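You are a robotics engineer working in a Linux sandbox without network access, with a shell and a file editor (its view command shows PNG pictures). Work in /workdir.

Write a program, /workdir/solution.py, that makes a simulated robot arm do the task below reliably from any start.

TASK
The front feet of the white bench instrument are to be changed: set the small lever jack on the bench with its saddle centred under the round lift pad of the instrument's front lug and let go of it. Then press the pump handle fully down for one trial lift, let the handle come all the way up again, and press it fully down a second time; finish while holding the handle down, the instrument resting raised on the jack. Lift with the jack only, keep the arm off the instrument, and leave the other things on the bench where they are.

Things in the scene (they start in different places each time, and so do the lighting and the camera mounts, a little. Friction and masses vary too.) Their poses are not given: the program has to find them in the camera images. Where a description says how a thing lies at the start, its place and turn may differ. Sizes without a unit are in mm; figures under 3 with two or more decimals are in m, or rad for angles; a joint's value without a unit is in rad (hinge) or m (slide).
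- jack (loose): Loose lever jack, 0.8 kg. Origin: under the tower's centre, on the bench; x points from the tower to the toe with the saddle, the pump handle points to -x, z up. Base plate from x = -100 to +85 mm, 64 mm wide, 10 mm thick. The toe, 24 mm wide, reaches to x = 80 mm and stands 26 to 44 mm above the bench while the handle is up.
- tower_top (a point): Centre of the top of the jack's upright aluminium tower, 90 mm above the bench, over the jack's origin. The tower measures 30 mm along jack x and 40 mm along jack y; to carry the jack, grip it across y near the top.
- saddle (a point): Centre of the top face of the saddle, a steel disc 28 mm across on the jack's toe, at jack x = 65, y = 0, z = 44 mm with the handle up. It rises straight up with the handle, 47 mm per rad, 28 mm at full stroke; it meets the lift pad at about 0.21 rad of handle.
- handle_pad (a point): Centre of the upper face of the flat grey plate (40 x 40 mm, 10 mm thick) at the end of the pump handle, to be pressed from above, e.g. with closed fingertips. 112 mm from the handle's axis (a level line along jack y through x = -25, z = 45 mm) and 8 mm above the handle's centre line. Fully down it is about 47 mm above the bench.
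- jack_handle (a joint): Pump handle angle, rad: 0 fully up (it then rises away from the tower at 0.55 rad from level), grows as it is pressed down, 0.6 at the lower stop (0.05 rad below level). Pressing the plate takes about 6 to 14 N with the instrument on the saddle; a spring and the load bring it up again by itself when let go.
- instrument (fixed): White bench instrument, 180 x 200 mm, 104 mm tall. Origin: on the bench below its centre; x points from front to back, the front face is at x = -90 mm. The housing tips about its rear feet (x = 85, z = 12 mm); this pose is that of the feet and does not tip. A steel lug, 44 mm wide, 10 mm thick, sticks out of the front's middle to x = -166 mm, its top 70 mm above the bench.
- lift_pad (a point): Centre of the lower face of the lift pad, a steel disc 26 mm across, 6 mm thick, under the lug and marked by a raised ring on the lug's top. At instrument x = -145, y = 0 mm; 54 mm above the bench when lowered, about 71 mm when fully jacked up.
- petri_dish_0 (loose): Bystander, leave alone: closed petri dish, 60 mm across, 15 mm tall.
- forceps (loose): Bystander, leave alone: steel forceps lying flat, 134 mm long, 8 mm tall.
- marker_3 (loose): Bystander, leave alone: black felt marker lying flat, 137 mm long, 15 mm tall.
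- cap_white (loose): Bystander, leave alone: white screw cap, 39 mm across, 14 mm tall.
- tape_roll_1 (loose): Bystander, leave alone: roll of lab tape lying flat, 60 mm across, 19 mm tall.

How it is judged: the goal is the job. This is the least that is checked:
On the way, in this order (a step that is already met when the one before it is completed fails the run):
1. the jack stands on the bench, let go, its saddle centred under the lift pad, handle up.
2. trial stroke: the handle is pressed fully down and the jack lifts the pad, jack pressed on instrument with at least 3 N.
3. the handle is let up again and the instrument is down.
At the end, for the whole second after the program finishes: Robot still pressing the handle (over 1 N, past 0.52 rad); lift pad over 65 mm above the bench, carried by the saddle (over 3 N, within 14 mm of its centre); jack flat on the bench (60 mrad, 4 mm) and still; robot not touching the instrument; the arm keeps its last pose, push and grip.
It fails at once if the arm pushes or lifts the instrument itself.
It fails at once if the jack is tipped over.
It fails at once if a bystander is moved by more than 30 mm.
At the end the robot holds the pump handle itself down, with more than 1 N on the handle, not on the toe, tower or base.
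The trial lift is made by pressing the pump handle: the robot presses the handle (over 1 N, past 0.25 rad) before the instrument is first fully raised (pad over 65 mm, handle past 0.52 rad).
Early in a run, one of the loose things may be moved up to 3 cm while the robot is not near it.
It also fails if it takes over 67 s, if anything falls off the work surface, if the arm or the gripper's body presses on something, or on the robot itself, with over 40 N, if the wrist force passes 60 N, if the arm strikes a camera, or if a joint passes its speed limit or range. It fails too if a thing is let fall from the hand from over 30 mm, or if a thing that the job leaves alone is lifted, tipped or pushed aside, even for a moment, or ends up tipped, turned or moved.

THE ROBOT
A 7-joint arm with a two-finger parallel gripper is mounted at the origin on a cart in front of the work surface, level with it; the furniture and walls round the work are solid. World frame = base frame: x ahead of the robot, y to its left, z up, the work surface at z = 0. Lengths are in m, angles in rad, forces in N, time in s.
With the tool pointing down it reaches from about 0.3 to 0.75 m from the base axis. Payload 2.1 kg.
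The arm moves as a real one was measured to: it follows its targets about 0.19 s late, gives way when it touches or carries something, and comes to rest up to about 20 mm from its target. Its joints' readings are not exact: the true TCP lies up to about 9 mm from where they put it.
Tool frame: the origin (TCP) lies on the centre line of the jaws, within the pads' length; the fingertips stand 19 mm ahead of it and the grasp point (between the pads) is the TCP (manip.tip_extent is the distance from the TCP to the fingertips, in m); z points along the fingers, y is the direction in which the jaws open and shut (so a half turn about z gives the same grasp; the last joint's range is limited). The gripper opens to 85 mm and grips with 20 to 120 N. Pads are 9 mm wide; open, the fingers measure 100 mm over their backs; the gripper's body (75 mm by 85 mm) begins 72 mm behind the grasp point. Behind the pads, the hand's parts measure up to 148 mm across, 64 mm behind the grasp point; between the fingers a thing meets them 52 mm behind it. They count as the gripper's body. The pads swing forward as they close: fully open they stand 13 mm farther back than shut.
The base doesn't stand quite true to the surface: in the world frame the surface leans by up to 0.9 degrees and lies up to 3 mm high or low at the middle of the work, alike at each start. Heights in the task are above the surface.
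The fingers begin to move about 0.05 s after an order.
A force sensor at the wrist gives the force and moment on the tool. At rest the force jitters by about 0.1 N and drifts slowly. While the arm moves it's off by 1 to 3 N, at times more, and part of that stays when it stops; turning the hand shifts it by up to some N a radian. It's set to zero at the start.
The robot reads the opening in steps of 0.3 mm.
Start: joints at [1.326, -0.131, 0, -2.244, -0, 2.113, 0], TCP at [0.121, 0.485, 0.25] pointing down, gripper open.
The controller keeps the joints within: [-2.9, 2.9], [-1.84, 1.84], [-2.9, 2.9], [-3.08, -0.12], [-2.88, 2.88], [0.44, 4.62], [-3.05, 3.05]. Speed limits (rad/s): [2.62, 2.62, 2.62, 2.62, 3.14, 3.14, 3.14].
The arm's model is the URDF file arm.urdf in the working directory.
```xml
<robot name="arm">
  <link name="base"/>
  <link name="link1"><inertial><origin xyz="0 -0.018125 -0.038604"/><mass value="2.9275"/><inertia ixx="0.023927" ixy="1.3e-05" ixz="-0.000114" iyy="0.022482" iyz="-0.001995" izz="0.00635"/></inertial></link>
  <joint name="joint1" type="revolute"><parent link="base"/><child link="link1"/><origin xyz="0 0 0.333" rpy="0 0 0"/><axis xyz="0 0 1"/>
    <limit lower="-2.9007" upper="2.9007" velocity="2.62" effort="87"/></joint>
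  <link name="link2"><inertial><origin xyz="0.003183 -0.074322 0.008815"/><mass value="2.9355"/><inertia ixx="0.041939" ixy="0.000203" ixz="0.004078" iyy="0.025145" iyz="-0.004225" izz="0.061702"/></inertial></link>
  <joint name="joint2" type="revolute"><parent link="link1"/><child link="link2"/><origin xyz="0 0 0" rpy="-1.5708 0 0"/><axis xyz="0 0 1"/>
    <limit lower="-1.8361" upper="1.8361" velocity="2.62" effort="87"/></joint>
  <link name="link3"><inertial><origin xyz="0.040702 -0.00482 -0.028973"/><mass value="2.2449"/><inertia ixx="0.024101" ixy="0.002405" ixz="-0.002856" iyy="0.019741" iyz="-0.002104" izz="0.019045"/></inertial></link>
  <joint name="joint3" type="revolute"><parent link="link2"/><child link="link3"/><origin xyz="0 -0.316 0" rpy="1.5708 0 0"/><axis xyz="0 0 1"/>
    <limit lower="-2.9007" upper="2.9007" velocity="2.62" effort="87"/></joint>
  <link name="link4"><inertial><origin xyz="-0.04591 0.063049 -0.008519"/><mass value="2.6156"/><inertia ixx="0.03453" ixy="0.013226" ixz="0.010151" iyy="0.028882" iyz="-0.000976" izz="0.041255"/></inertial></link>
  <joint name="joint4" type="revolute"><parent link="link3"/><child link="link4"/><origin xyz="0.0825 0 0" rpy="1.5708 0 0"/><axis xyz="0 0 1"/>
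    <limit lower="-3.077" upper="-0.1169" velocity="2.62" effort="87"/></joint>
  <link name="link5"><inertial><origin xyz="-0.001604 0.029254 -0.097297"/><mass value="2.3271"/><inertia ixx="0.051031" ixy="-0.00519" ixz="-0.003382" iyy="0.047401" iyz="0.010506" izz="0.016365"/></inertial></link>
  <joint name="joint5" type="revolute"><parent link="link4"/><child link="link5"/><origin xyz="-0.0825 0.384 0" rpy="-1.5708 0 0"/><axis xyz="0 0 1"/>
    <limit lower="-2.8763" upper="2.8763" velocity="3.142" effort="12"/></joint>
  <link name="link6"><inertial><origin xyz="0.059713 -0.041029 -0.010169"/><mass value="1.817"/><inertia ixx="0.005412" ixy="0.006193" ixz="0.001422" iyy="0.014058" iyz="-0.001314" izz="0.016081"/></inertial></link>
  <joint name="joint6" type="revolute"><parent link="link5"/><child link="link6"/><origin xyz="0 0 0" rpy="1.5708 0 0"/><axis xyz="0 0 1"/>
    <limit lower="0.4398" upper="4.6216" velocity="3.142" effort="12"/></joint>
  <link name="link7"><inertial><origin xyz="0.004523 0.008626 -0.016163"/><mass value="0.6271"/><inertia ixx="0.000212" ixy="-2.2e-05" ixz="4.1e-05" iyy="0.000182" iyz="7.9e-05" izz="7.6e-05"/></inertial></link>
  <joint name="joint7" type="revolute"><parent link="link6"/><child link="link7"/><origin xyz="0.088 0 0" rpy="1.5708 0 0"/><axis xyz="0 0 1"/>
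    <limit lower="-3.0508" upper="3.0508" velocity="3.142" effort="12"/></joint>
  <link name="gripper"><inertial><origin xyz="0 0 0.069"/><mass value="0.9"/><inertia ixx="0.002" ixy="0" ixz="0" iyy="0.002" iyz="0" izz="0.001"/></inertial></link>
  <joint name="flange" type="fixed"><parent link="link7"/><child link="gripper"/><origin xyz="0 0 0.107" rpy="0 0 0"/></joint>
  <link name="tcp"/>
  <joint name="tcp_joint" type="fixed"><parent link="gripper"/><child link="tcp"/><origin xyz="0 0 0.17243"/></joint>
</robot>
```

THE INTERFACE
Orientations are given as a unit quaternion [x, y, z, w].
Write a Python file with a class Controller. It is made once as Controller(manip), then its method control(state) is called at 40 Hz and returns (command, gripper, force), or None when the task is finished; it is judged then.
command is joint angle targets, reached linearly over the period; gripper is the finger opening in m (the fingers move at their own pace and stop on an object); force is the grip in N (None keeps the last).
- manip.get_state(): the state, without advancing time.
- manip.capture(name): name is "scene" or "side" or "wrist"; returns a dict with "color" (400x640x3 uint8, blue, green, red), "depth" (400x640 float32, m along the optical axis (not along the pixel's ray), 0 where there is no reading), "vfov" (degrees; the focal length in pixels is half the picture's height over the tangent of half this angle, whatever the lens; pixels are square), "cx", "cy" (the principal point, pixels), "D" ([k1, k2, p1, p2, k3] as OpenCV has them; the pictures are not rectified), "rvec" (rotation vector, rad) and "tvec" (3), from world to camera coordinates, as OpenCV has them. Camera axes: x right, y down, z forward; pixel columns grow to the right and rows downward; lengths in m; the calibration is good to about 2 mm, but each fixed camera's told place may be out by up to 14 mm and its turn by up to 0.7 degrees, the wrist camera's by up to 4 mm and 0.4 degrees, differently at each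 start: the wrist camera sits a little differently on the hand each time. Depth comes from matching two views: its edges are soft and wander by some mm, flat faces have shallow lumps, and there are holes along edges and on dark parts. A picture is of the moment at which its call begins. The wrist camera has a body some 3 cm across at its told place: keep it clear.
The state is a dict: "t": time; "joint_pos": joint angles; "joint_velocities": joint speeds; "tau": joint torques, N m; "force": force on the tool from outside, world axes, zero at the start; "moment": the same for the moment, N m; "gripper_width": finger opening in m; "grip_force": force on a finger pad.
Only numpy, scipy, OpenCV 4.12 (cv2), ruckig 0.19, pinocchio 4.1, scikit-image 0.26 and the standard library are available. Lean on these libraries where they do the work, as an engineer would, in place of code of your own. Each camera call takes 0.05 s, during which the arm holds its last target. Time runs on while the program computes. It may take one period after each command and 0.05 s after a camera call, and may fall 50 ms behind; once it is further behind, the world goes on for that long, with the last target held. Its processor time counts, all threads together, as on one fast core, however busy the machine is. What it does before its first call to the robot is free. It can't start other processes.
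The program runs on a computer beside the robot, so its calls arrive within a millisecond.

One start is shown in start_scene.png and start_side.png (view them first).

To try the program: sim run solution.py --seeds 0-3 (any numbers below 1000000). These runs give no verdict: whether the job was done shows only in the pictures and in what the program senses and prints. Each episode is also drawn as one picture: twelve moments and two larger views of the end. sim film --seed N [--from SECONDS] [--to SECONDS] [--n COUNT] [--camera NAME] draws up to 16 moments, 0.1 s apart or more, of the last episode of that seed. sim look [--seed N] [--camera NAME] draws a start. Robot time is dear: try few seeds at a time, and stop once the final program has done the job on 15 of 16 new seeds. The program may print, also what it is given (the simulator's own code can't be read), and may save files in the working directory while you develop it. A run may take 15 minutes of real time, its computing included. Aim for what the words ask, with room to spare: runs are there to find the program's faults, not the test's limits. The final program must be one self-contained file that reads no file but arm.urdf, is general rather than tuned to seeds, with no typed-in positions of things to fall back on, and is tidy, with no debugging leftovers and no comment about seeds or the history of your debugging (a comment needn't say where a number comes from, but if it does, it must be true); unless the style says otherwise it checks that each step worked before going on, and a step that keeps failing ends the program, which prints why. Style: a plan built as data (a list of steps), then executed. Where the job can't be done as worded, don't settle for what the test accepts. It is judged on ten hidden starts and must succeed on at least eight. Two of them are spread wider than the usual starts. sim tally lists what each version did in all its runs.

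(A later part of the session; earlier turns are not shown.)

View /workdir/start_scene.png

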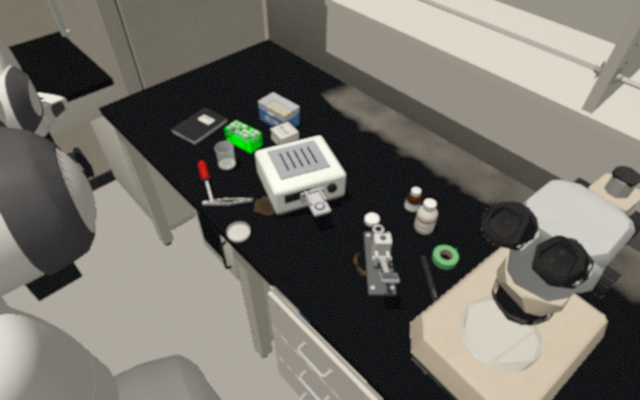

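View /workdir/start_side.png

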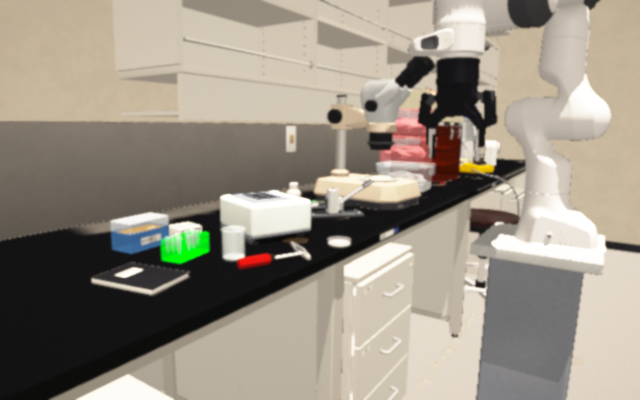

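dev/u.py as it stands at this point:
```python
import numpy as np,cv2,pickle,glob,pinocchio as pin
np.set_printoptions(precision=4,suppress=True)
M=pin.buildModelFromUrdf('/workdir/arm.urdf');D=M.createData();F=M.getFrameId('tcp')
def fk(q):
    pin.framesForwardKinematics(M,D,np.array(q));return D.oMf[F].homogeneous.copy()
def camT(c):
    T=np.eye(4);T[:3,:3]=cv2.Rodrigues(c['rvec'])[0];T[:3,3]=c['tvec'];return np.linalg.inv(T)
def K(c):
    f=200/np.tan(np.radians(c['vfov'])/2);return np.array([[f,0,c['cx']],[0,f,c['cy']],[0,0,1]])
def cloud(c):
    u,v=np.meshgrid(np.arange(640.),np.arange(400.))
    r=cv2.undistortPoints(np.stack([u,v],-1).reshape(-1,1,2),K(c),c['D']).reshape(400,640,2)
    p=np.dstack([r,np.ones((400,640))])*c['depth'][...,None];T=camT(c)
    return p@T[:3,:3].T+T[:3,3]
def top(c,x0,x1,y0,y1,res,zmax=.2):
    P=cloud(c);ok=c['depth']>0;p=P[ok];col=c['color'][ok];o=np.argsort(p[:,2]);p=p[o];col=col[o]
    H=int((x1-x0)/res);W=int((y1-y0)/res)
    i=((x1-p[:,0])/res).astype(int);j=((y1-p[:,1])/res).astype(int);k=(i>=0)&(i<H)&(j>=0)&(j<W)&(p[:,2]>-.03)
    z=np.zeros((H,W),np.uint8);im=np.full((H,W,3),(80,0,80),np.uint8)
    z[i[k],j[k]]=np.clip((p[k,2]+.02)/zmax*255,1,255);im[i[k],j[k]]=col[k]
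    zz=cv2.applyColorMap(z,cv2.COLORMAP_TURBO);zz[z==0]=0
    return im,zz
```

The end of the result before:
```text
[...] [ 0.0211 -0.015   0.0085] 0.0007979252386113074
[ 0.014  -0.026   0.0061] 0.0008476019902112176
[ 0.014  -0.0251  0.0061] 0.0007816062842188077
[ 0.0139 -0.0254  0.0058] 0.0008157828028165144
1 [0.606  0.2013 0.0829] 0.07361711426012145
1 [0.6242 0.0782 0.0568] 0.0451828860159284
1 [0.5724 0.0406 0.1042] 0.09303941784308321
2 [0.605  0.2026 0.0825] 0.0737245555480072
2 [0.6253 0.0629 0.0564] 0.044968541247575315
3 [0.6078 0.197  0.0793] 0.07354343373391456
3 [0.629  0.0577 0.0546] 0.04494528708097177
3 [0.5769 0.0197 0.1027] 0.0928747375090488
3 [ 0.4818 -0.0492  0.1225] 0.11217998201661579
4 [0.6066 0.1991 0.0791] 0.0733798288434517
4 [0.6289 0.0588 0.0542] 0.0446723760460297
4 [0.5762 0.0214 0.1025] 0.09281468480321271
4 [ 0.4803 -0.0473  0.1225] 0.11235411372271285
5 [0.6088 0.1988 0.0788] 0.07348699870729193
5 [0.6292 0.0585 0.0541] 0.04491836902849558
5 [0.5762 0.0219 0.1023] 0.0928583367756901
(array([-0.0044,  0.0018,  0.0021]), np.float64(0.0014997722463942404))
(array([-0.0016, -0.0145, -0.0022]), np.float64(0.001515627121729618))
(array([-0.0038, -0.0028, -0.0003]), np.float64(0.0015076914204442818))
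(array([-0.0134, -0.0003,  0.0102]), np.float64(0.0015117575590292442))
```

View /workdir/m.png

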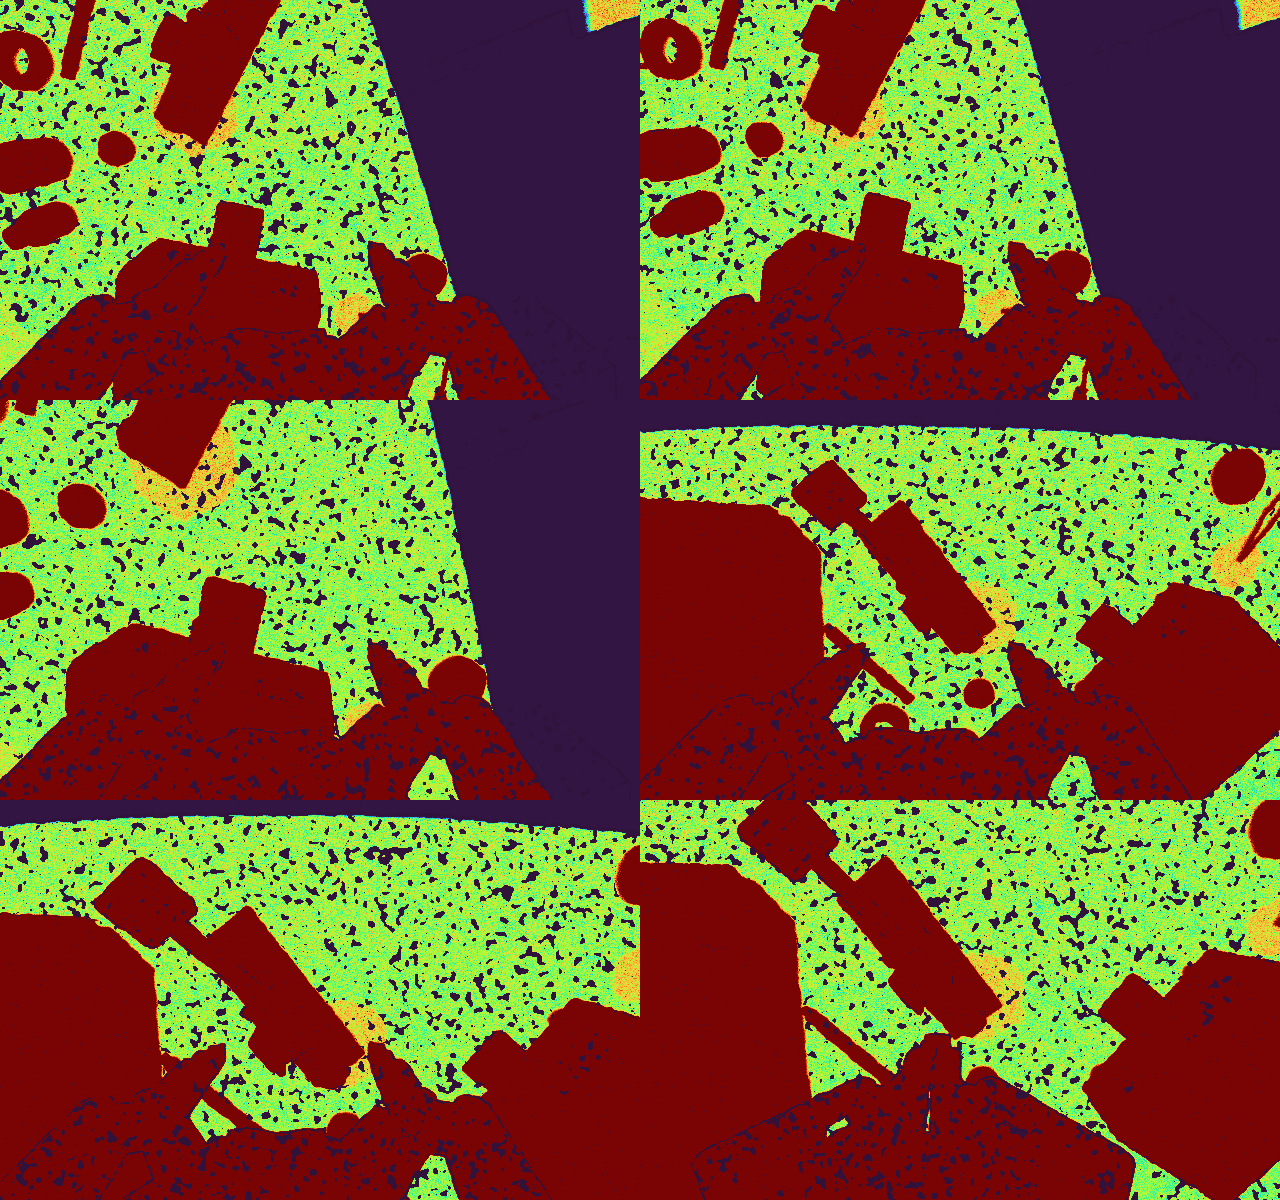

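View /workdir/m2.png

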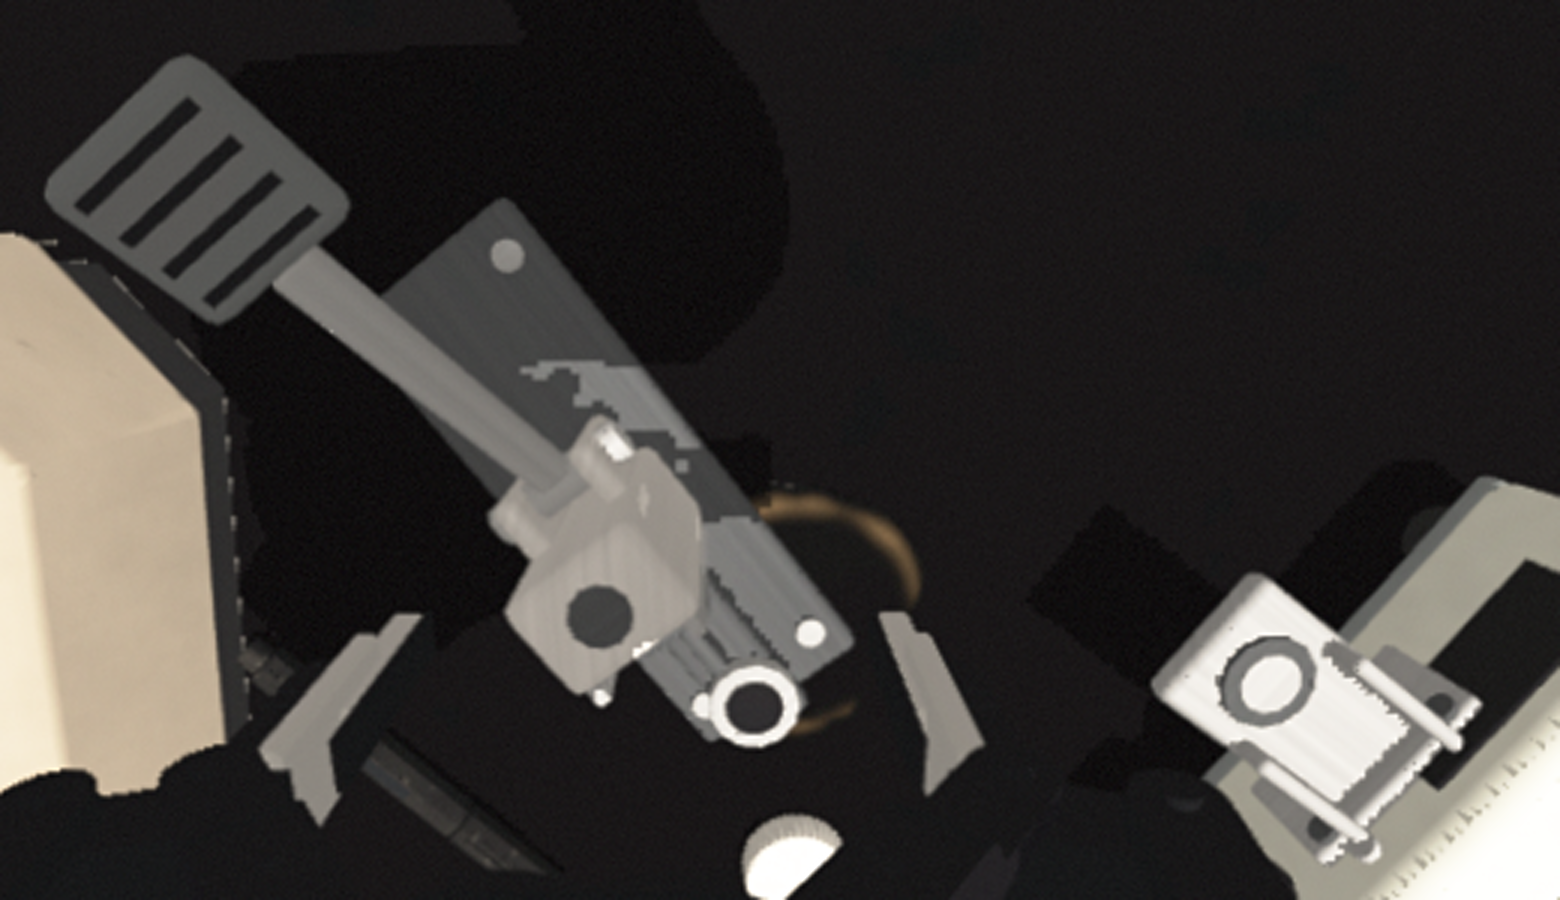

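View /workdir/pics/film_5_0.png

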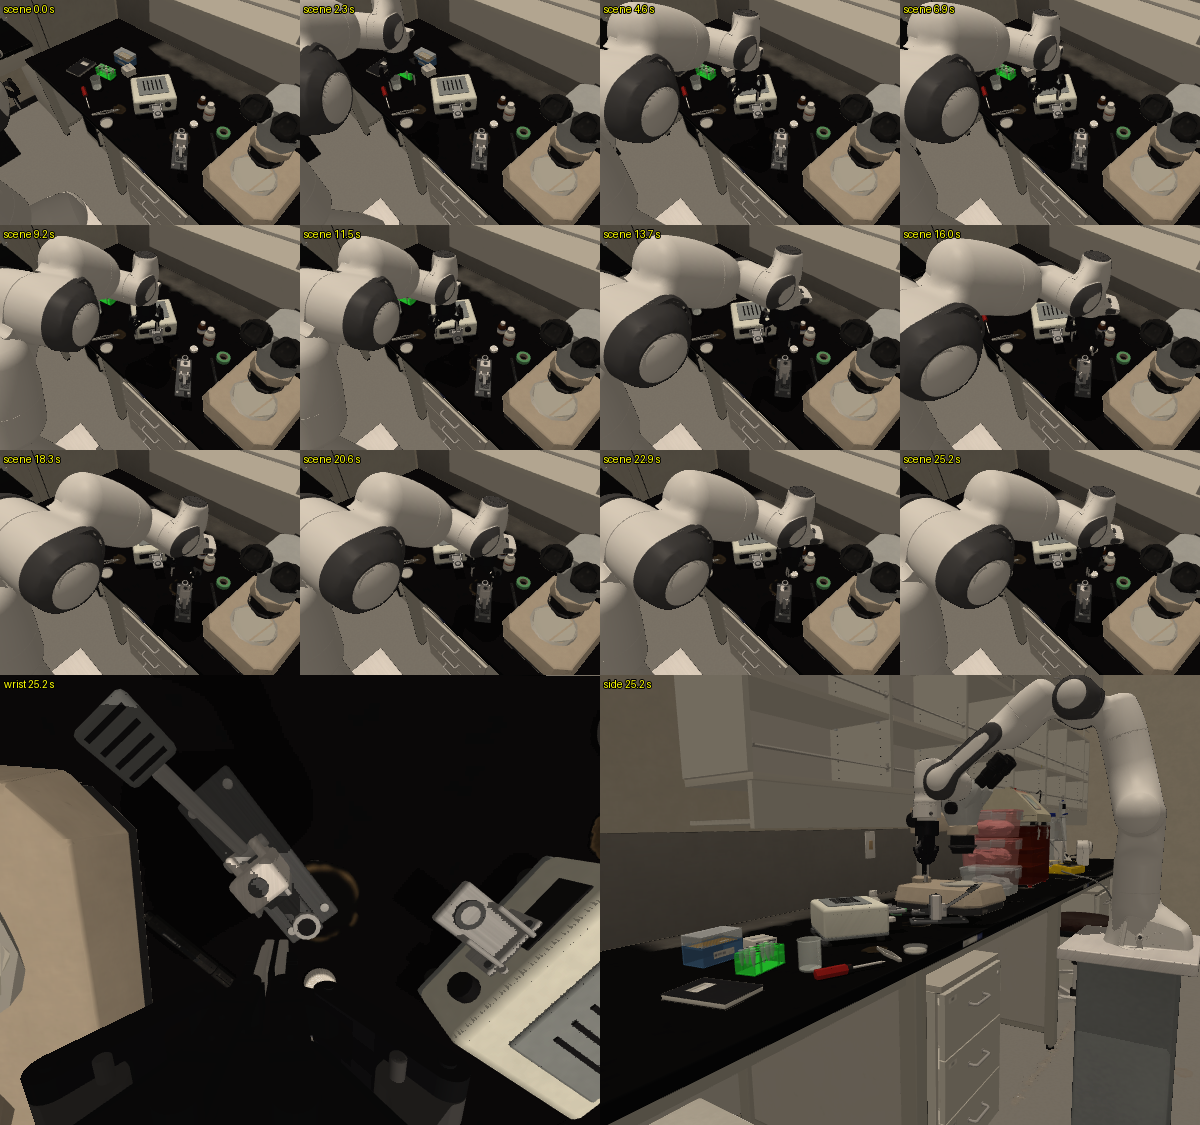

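```bash
cd /workdir; cat > dev/id.py <<'E'
import sys;sys.path.insert(0,'dev')
from u import *
log,caps=pickle.load(open('data/sur.pkl','rb'))
q=np.array([l[0]['joint_pos'] for l in log]);v=np.array([l[0]['joint_velocities'] for l in log]);tau=np.array([l[0]['tau'] for l in log]);c=np.array([l[1]+l[2] for l in log])
g=np.array([pin.computeGeneralizedGravity(M,D,x).copy() for x in q]);t=tau-g
Js=[pin.computeFrameJacobian(M,D,x,M.getFrameId('gripper'),pin.LOCAL_WORLD_ALIGNED).copy() for x in q]
print((t[::40]).round(2))
for d in(1,2,3,4):
    A=[];b=[]
    for i in range(5,len(q)):
        e=c[i-d]-q[i];J=Js[i]
        A.append(np.c_[np.diag(e),-np.diag(v[i]),J[:3].T@J[:3]@e,J[3:].T@J[3:]@e,-J[:3].T@J[:3]@v[i],-J[3:].T@J[3:]@v[i],np.eye(7)]);b.append(t[i])
    A=np.vstack(A);b=np.concatenate(b);w=np.linalg.lstsq(A,b,rcond=None)[0];print(d,w.round(2),(A@w-b).std())
for i in list(range(0,24))+list(range(745,790)):print(i,((c[i]-q[0])*1e3).round(1),((q[i]-q[0])*1e3).round(1))
E
python3 dev/id.py
```

```text
[[-0.15 -0.02 -0.17  0.21  0.01  0.03 -0.06]
 [-1.24 -0.16 -1.07  0.98 -0.26  0.31 -0.48]
 [ 0.32 -0.8   0.89  1.79 -0.08 -0.85 -0.44]
 [-0.11  0.06  0.18 -0.05 -0.15  0.92 -0.45]
 [ 0.17 -0.52  0.83  0.97 -0.1   0.94 -0.46]
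 [-0.39 -0.67  1.08  1.1  -0.09  0.93 -0.45]
 [-0.48 -0.97  1.05  1.35 -0.09  0.82 -0.42]
 [ 0.14  0.96  1.17  0.63 -0.03  0.94 -0.28]
 [ 0.84 -1.17  0.9   2.15  0.21  0.96  0.4 ]
 [ 0.92 -0.48  0.95  1.86  0.2   0.87  0.39]
 [ 1.1  -0.4  -0.32  1.87  0.12  0.81  0.36]
 [ 0.86 -1.16 -0.28  1.64  0.01  0.71  0.05]
 [ 0.86 -0.44 -0.24  0.75  0.01 -0.82  0.03]
 [-0.62 -2.92 -0.45 -0.04  0.03 -0.13  0.41]
 [ 0.32 -2.33  0.61 -0.14  0.18  0.57  0.43]
 [-0.05 -2.37  0.35 -0.16  0.21  0.57  0.45]
 [-0.41 -1.77  1.19 -0.09  0.22  0.81  0.45]
 [-0.27  0.12  0.87  0.95  0.18  0.8   0.37]
 [-0.24 -1.72  0.87  0.67  0.2   0.87  0.36]
 [-0.24 -0.98  0.87  0.34  0.2   0.81  0.38]
 [-0.32 -0.57  0.81  1.38  0.2   0.81  0.37]
 [ 0.59 -0.55  1.15  1.45  0.23  0.82  0.46]
 [ 0.17 -0.24  0.83  2.22  0.22  0.44  0.42]
 [-0.24 -0.27  0.56  1.79  0.15 -0.86  0.23]]
1 [  36.5    31.75   47.11   28.47 -749.64   25.05   13.7     7.41    6.39
    5.67    7.38   -1.24    3.19    2.18  224.73    7.98   30.02    1.85
    0.3    -0.24    0.31    0.42   -0.02    0.13   -0.05] 0.14915456200024077
2 [  38.1    31.33   48.82   28.25 -521.24   25.6    13.37    6.74    6.46
    5.8     7.13   -1.41    2.91    1.85  279.94    9.81   33.76    1.96
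    0.29   -0.1     0.28    0.3    -0.01    0.09   -0.06] 0.10729921180877305
3 [  38.77   30.55   50.69   27.04 -275.56   25.88   12.37    5.82    6.57
    5.43    6.59   -1.62    2.5     1.42  343.91   11.8    36.16    2.
    0.27    0.07    0.25    0.16    0.      0.03   -0.06] 0.06771184888922174
4 [ 38.48  29.73  52.64  24.98 -43.64  26.    10.96   4.71   6.74   4.43
   5.81  -1.82   1.98   0.96 410.23  13.73  35.84   1.93   0.25   0.23
   0.2    0.02   0.01  -0.02  -0.06] 0.057089243027425574
0 [-0.  -1.4 -0.  -2.1 -0.   2.6 -0. ] [0. 0. 0. 0. 0. 0. 0.]
1 [-0.1 -1.5 -0.  -2.1 -0.   2.6 -0.1] [ 0.  0. -0.  0.  0.  0. -0.]
2 [-0.3 -1.5 -0.  -2.2 -0.   2.6 -0.3] [ 0.  0. -0. -0.  0.  0. -0.]
3 [-0.8 -1.6 -0.  -2.3 -0.   2.6 -0.7] [-0.  0. -0. -0.  0.  0. -0.]
4 [-1.5 -1.8 -0.  -2.4 -0.   2.6 -1.3] [ 0.  0. -0.  0. -0.  0. -0.]
5 [-2.6 -2.  -0.  -2.7 -0.   2.6 -2.2] [ 0.  0. -0.  0.  0.  0. -0.]
6 [-4.1 -2.3 -0.  -3.  -0.   2.7 -3.4] [ 0.   0.1 -0.  -0.   0.   0.  -0. ]
7 [-6.  -2.7 -0.  -3.5 -0.   2.7 -4.9] [ 0.   0.1 -0.  -0.  -0.   0.  -0. ]
8 [-8.4 -3.2 -0.  -4.  -0.   2.8 -6.9] [-0.   0.2 -0.   0.  -0.   0.  -0. ]
9 [-11.3  -3.8  -0.   -4.7  -0.    2.8  -9.3] [ 0.   0.2 -0.  -0.  -0.   0.  -0. ]
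10 [-14.7  -4.5  -0.   -5.4  -0.    2.9 -12.1] [ 0.   0.3 -0.  -0.  -0.   0.  -0. ]
11 [-18.8  -5.3  -0.   -6.2  -0.    2.9 -15.4] [ 0.   0.3 -0.  -0.   0.   0.  -0. ]
12 [-23.4  -6.1  -0.   -7.2  -0.    3.  -19.2] [-0.   0.3 -0.   0.   0.   0.  -0. ]
13 [-28.6  -7.   -0.   -8.2  -0.    3.1 -23.5] [-0.2  0.3 -0.  -0.  -0.   0.  -0. ]
14 [-34.5  -8.   -0.   -9.3  -0.    3.2 -28.3] [-0.7  0.3 -0.  -0.   0.   0.  -0. ]
15 [-41.   -9.1  -0.  -10.4  -0.    3.3 -33.7] [-1.4  0.3 -0.  -0.   0.   0.  -0. ]
16 [-48.1 -10.1  -0.  -11.5  -0.    3.4 -39.5] [-2.7  0.3 -0.  -0.1  0.   0.  -0. ]
17 [-55.9 -11.2  -0.  -12.7  -0.    3.5 -46. ] [-4.4  0.3 -0.  -0.2 -0.   0.  -0. ]
18 [-64.4 -12.3  -0.  -13.9  -0.    3.5 -52.9] [-6.8  0.3 -0.  -0.3 -0.   0.  -0.2]
19 [-73.5 -13.3  -0.  -15.   -0.    3.6 -60.4] [-9.8  0.3 -0.  -0.5 -0.   0.  -1.2]
20 [-83.2 -14.3  -0.  -16.   -0.    3.7 -68.5] [-13.5   0.3  -0.   -0.7  -0.    0.   -3.1]
21 [-93.6 -15.2  -0.  -16.9  -0.    3.7 -77. ] [-17.9   0.3  -0.   -1.   -0.    0.   -5.8]
22 [-104.6  -15.9   -0.   -17.7   -0.     3.8  -86.1] [-23.1   0.3  -0.   -1.3  -0.    0.   -9.5]
23 [-116.1  -16.5   -0.   -18.4   -0.     3.8  -95.6] [-29.1   0.3  -0.   -1.6   0.    0.  -13.9]
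745 [-1278.7   316.9    15.1    88.6    -0.2   247.3    80.1] [-1267.    326.5     2.     99.4     0.    227.2    61.8]
746 [-1278.7   316.9    15.1    88.6    -0.2   247.3    80.1] [-1267.    326.5     2.     99.4    -0.    227.2    61.8]
747 [-1278.7   316.9    15.1    88.6    -0.2   247.3    80.1] [-1267.    326.5     2.     99.4    -0.    227.2    61.8]
748 [-1278.7   316.9    15.1    88.6    -0.2   247.3    80.1] [-1267.    326.5     2.     99.4    -0.    227.2    61.8]
749 [-1278.7   316.9    15.1    88.6    -0.2   247.3    80.1] [-1267.    326.5     2.     99.4     0.    227.2    61.8]
750 [-1278.7   316.9    15.1    88.6    -0.2   247.3    80.1] [-1267.    326.5     2.     99.4     0.    227.2    61.8]
751 [-1278.7   316.9    15.1    88.6    -0.2   247.3    80.1] [-1267.    326.5     2.     99.4    -0.    227.2    61.8]
752 [-1278.7   316.9    15.1    88.6    -0.2   247.3    80.1] [-1267.    326.5     2.     99.4    -0.    227.2    61.8]
753 [-1278.7   316.9    15.1    88.6    -0.2   247.3    80.1] [-1267.    326.5     2.     99.4    -0.    227.2    61.8]
754 [-1278.7   316.9    15.1    88.6    -0.2   247.3    80.1] [-1267.    326.5     2.     99.4    -0.    227.2    61.8]
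755 [-1278.7   316.9    15.1    88.6    -0.2   247.3    80.1] [-1267.    326.5     2.     99.4     0.    227.2    61.8]
756 [-1278.7   316.9    15.1    88.6    -0.2   247.3    80.1] [-1267.    326.5     2.     99.4     0.    227.2    61.8]
757 [-1278.7   316.9    15.1    88.6    -0.2   247.3    80.1] [-1267.    326.5     2.     99.4    -0.    227.2    61.8]
758 [-1278.7   316.9    15.1    88.6    -0.2   247.3    80.1] [-1267.    326.5     2.     99.4     0.    227.2    61.8]
759 [-1278.7   316.9    15.1    88.6    -0.2   247.3    80.1] [-1267.    326.5     2.     99.4    -0.    227.2    61.8]
760 [-1278.7   316.9    15.1    88.7    -0.2   247.2    80.1] [-1267.    326.5     2.     99.4    -0.    227.2    61.8]
761 [-1278.8   317.3    15.1    89.3    -0.2   247.1    80. ] [-1267.    326.5     2.     99.4    -0.    227.2    61.8]
762 [-1278.8   318.2    15.1    90.5    -0.2   246.7    80. ] [-1267.    326.5     2.     99.4    -0.    227.2    61.8]
763 [-1278.8   319.6    15.1    92.5    -0.2   246.1    79.9] [-1267.    326.5     2.     99.4    -0.    227.2    61.8]
764 [-1278.9   321.4    15.1    95.     -0.2   245.4    79.9] [-1267.    326.5     2.     99.4     0.    227.2    61.8]
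765 [-1279.    323.4    15.1    97.9    -0.2   244.5    79.8] [-1267.    326.5     2.     99.4     0.    227.2    61.8]
766 [-1279.1   325.4    15.1   100.8    -0.2   243.6    79.7] [-1267.    326.5     2.     99.4     0.    227.2    61.8]
767 [-1279.2   327.2    15.1   103.3    -0.2   242.9    79.6] [-1267.    326.5     2.     99.4     0.    227.2    61.8]
768 [-1279.2   328.6    15.1   105.3    -0.2   242.3    79.6] [-1267.    326.5     2.     99.4    -0.    227.2    61.8]
769 [-1279.3   329.5    15.1   106.6    -0.2   241.9    79.5] [-1267.    326.5     2.     99.4    -0.    227.3    61.8]
770 [-1279.3   329.8    15.1   107.1    -0.2   241.7    79.5] [-1267.    326.5     2.     99.4    -0.    227.5    61.8]
771 [-1279.3   329.9    15.1   107.2    -0.2   241.7    79.5] [-1267.    326.5     2.     99.4     0.    227.6    61.8]
772 [-1279.3   329.9    15.1   107.2    -0.2   241.7    79.5] [-1267.    326.5     2.     99.4     0.    227.8    61.8]
773 [-1279.3   329.9    15.1   107.2    -0.2   241.7    79.5] [-1267.    326.5     2.     99.4    -0.    228.     61.8]
774 [-1279.3   329.9    15.1   107.2    -0.2   241.7    79.5] [-1267.    326.5     2.     99.4    -0.    228.1    61.8]
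775 [-1279.3   329.9    15.1   107.2    -0.2   241.7    79.5] [-1267.    326.5     2.     99.4     0.    228.3    61.8]
776 [-1279.3   329.9    15.1   107.2    -0.2   241.7    79.5] [-1267.    326.5     2.     99.4    -0.    228.4    61.8]
777 [-1279.3   329.9    15.1   107.2    -0.2   241.7    79.5] [-1267.    326.5     2.     99.4     0.    228.5    61.8]
778 [-1279.3   329.9    15.1   107.2    -0.2   241.7    79.5] [-1267.    326.5     2.     99.4     0.    228.5    61.8]
779 [-1279.3   329.9    15.1   107.2    -0.2   241.7    79.5] [-1267.    326.5     2.     99.4    -0.    228.6    61.8]
780 [-1279.3   329.9    15.1   107.2    -0.2   241.7    79.5] [-1267.    326.5     2.     99.4    -0.    228.6    61.8]
781 [-1279.3   329.9    15.1   107.2    -0.2   241.7    79.5] [-1267.    326.5     2.     99.4    -0.    228.6    61.8]
782 [-1279.3   329.9    15.1   107.2    -0.2   241.7    79.5] [-1267.    326.5     2.     99.4     0.    228.7    61.8]
783 [-1279.3   329.9    15.1   107.2    -0.2   241.7    79.5] [-1267.    326.5     2.     99.4     0.    228.7    61.8]
784 [-1279.3   329.9    15.1   107.2    -0.2   241.7    79.5] [-1267.    326.5     2.     99.4     0.    228.7    61.8]
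785 [-1279.3   329.9    15.1   107.2    -0.2   241.7    79.5] [-1267.    326.5     2.     99.4    -0.    228.7    61.8]
786 [-1279.3   329.9    15.1   107.2    -0.2   241.7    79.5] [-1267.    326.5     2.     99.4    -0.    228.7    61.8]
787 [-1279.3   329.9    15.1   107.2    -0.2   241.7    79.5] [-1267.    326.5     2.     99.4     0.    228.7    61.8]
788 [-1279.3   329.9    15.1   107.2    -0.2   241.7    79.5] [-1267.    326.5     2.     99.4    -0.    228.7    61.8]
789 [-1279.3   329.9    15.1   107.2    -0.2   241.7    79.5] [-1267.    326.5     2.     99.4     0.    228.7    61.8]
```

```bash
cd /workdir; cat > dev/id2.py <<'E'
exec(open('dev/id.py').read().split('print((t[')[0])
from scipy.signal import savgol_filter as sg
a=sg(v,7,2,deriv=1,delta=.025,axis=0);vs=sg(q,5,2,deriv=1,delta=.025,axis=0)
r=tau-np.array([pin.rnea(M,D,q[i],vs[i],a[i]).copy() for i in range(len(q))])
for j in range(7):
    k=abs(vs[:,j])>.01
    if k.sum()<20: continue
    A=np.c_[np.sign(vs[k,j]),vs[k,j],a[k,j],np.ones(k.sum())];w=np.linalg.lstsq(A,r[k,j],rcond=None)[0];print(j,k.sum(),(vs[k,j]>0).sum(),w,(A@w-r[k,j]).std())
Kq=np.diag([40,30,50,25,35,25,10.]);Kd=np.diag([4,6,5,5,3,2,1.])
for d in (2,2.5,3,3.5,4,4.5):
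  cc=np.array([np.interp(np.arange(len(c))-d,np.arange(len(c)),x) for x in c.T]).T
  res=np.array([t[i]-(Kq+J.T@np.diag([400]*3+[15]*3)@J)@(cc[i]-q[i])+(Kd+J.T@np.diag([37]*3+[2]*3)@J)@vs[i] for i,J in enumerate(Js)])
  print(d,res.mean(0),res.std(0))
E
python3 dev/id2.py; for s in $(seq 10 33); do sim look --seed $s --camera scene >/dev/null; done;  python3 -c "
import cv2,numpy as np
ims=[cv2.imread(f'pics/look_{i}.png')[90:380,170:510] for i in range(8,32)]
cv2.imwrite('m.png',np.vstack([np.hstack(ims[i:i+6]) for i in range(0,24,6)]))"
```

View /workdir/m.png

```text
0 294 55 [0.7193 0.265  0.2489 0.2595] 0.17158440880302367
1 349 239 [ 1.1441  0.6068  0.3494 -1.2888] 0.11646767340920136
2 117 65 [ 0.8152 -0.6637  0.2241  0.3375] 0.11168955128978691
3 310 174 [ 0.9921 -0.2366  0.0467  0.871 ] 0.07234536667979247
5 208 155 [ 0.8624 -0.1376  0.0531  0.0408] 0.0584777531430416
6 273 131 [ 0.4605 -0.0539  0.031  -0.0105] 0.012111781527561864
2 [ 0.7463  0.1549  0.5546  0.0131  0.0057 -0.033  -0.1123] [1.1372 0.4284 0.7463 0.3533 0.0817 0.0387 0.2179]
2.5 [ 0.6291  0.1713  0.4659  0.0151  0.0056 -0.0298 -0.1012] [0.8619 0.3261 0.5381 0.2682 0.06   0.0281 0.1597]
3 [ 0.512   0.1877  0.3771  0.0172  0.0054 -0.0266 -0.0902] [0.5886 0.2252 0.3331 0.1839 0.0385 0.018  0.1016]
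3.5 [ 0.3948  0.2041  0.2882  0.0191  0.0052 -0.0235 -0.0791] [0.3184 0.127  0.1436 0.1008 0.0176 0.0098 0.0437]
4 [ 0.2776  0.2205  0.1994  0.0211  0.005  -0.0203 -0.068 ] [0.1006 0.0565 0.1387 0.035  0.0089 0.0105 0.0163]
4.5 [ 0.1603  0.237   0.1105  0.023   0.0048 -0.0171 -0.0569] [0.2666 0.1071 0.3263 0.0825 0.0282 0.019  0.0735]
```

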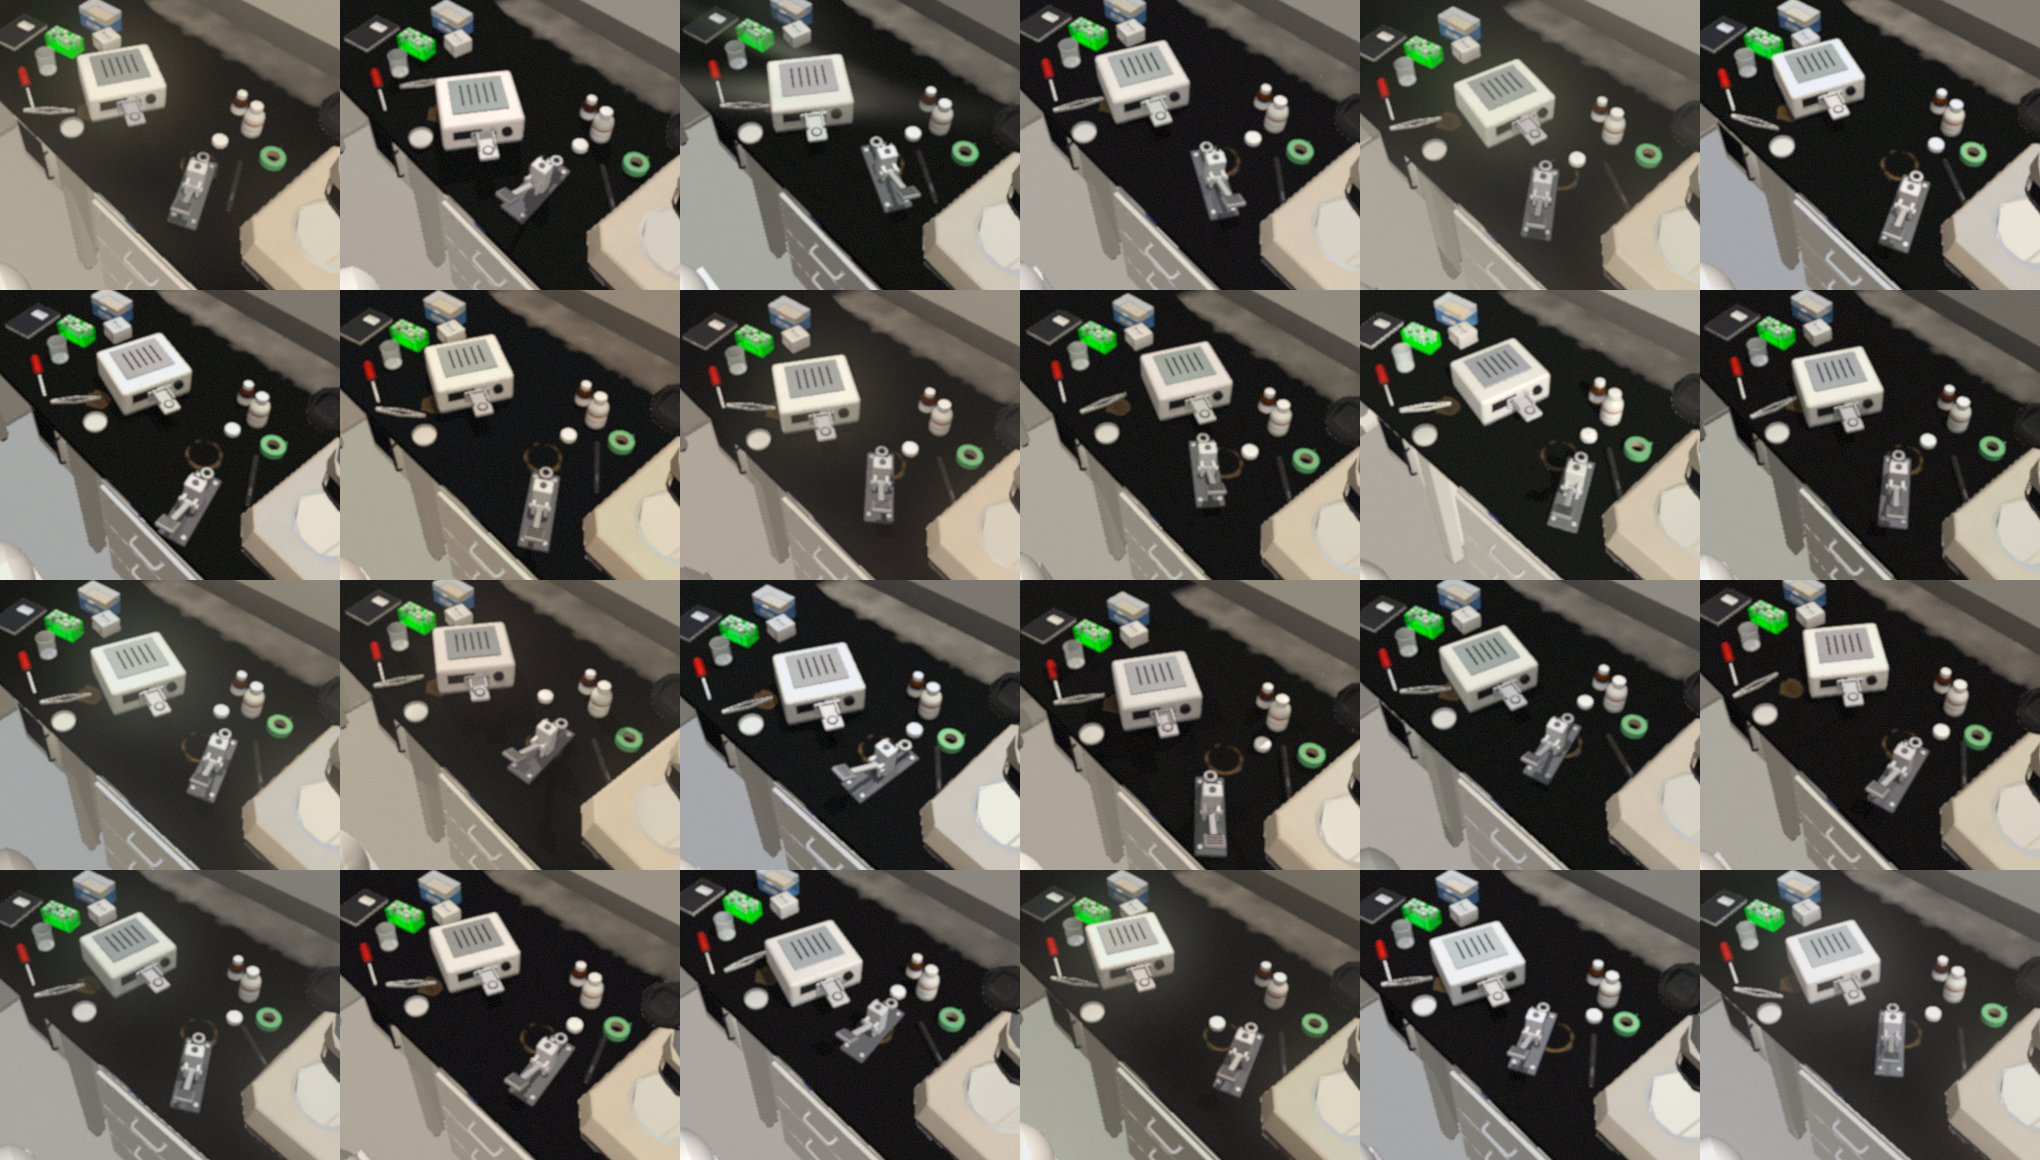

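```bash
cd /workdir; cat > dev/b.py <<'E'
exec(open('dev/a.py').read().split('R=[]')[0])
def frame(c,a,b):
    w,s,h,P=plane(c);n=np.array([-w[0],-w[1],1]);n/=np.linalg.norm(n)
    A=np.median(P[a[1]-2:a[1]+3,a[0]-2:a[0]+3].reshape(-1,3),0);B=np.median(P[b[1]-2:b[1]+3,b[0]-2:b[0]+3].reshape(-1,3),0)
    x=B-A;x-=n*(x@n);print(np.linalg.norm(x));x/=np.linalg.norm(x);Q=np.dstack([(P-A)@x,(P-A)@np.cross(n,x),h]);return Q
out=[]
for c,Q in((caps[4],frame(caps[4],(280,246),(331,276))),(caps[5],frame(caps[5],(280,181),(329,223))),(caps[4],frame(caps[4],(503,266),(535,291)))):
    k=(c['depth']>0)&(abs(Q[...,0]+.02)<.13)&(abs(Q[...,1])<.05)&(Q[...,2]<.128);p=Q[k];col=c['color'][k];o=np.argsort(p[:,2]);p=p[o];col=col[o]
    a=np.zeros((400,1040,3),np.uint8);b=np.zeros((560,1040,3),np.uint8);hc=cv2.applyColorMap(np.clip(p[:,2]/.125*255,0,255).astype(np.uint8),cv2.COLORMAP_TURBO)[:,0]
    for x,cl,h2 in zip(p,col,hc):
        u=int((x[0]+.15)*4000);cv2.circle(a,(u,int((.05-x[1])*4000)),2,h2.tolist(),-1);cv2.circle(b,(u,int((.13-x[2])*4000)),1,(255,int(abs(x[1])*5000),0),-1)
    im=np.vstack([a,b]);im[:,::40]|=50;im[::40]|=50;im[:,600]=200;out.append(im)
cv2.imwrite('m.png',np.hstack([out[0],out[2]]))
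E
python3 dev/b.py
```

View /workdir/m.png

```text
0.06502297414784651
0.06452941919244153
0.04496912370759532
```

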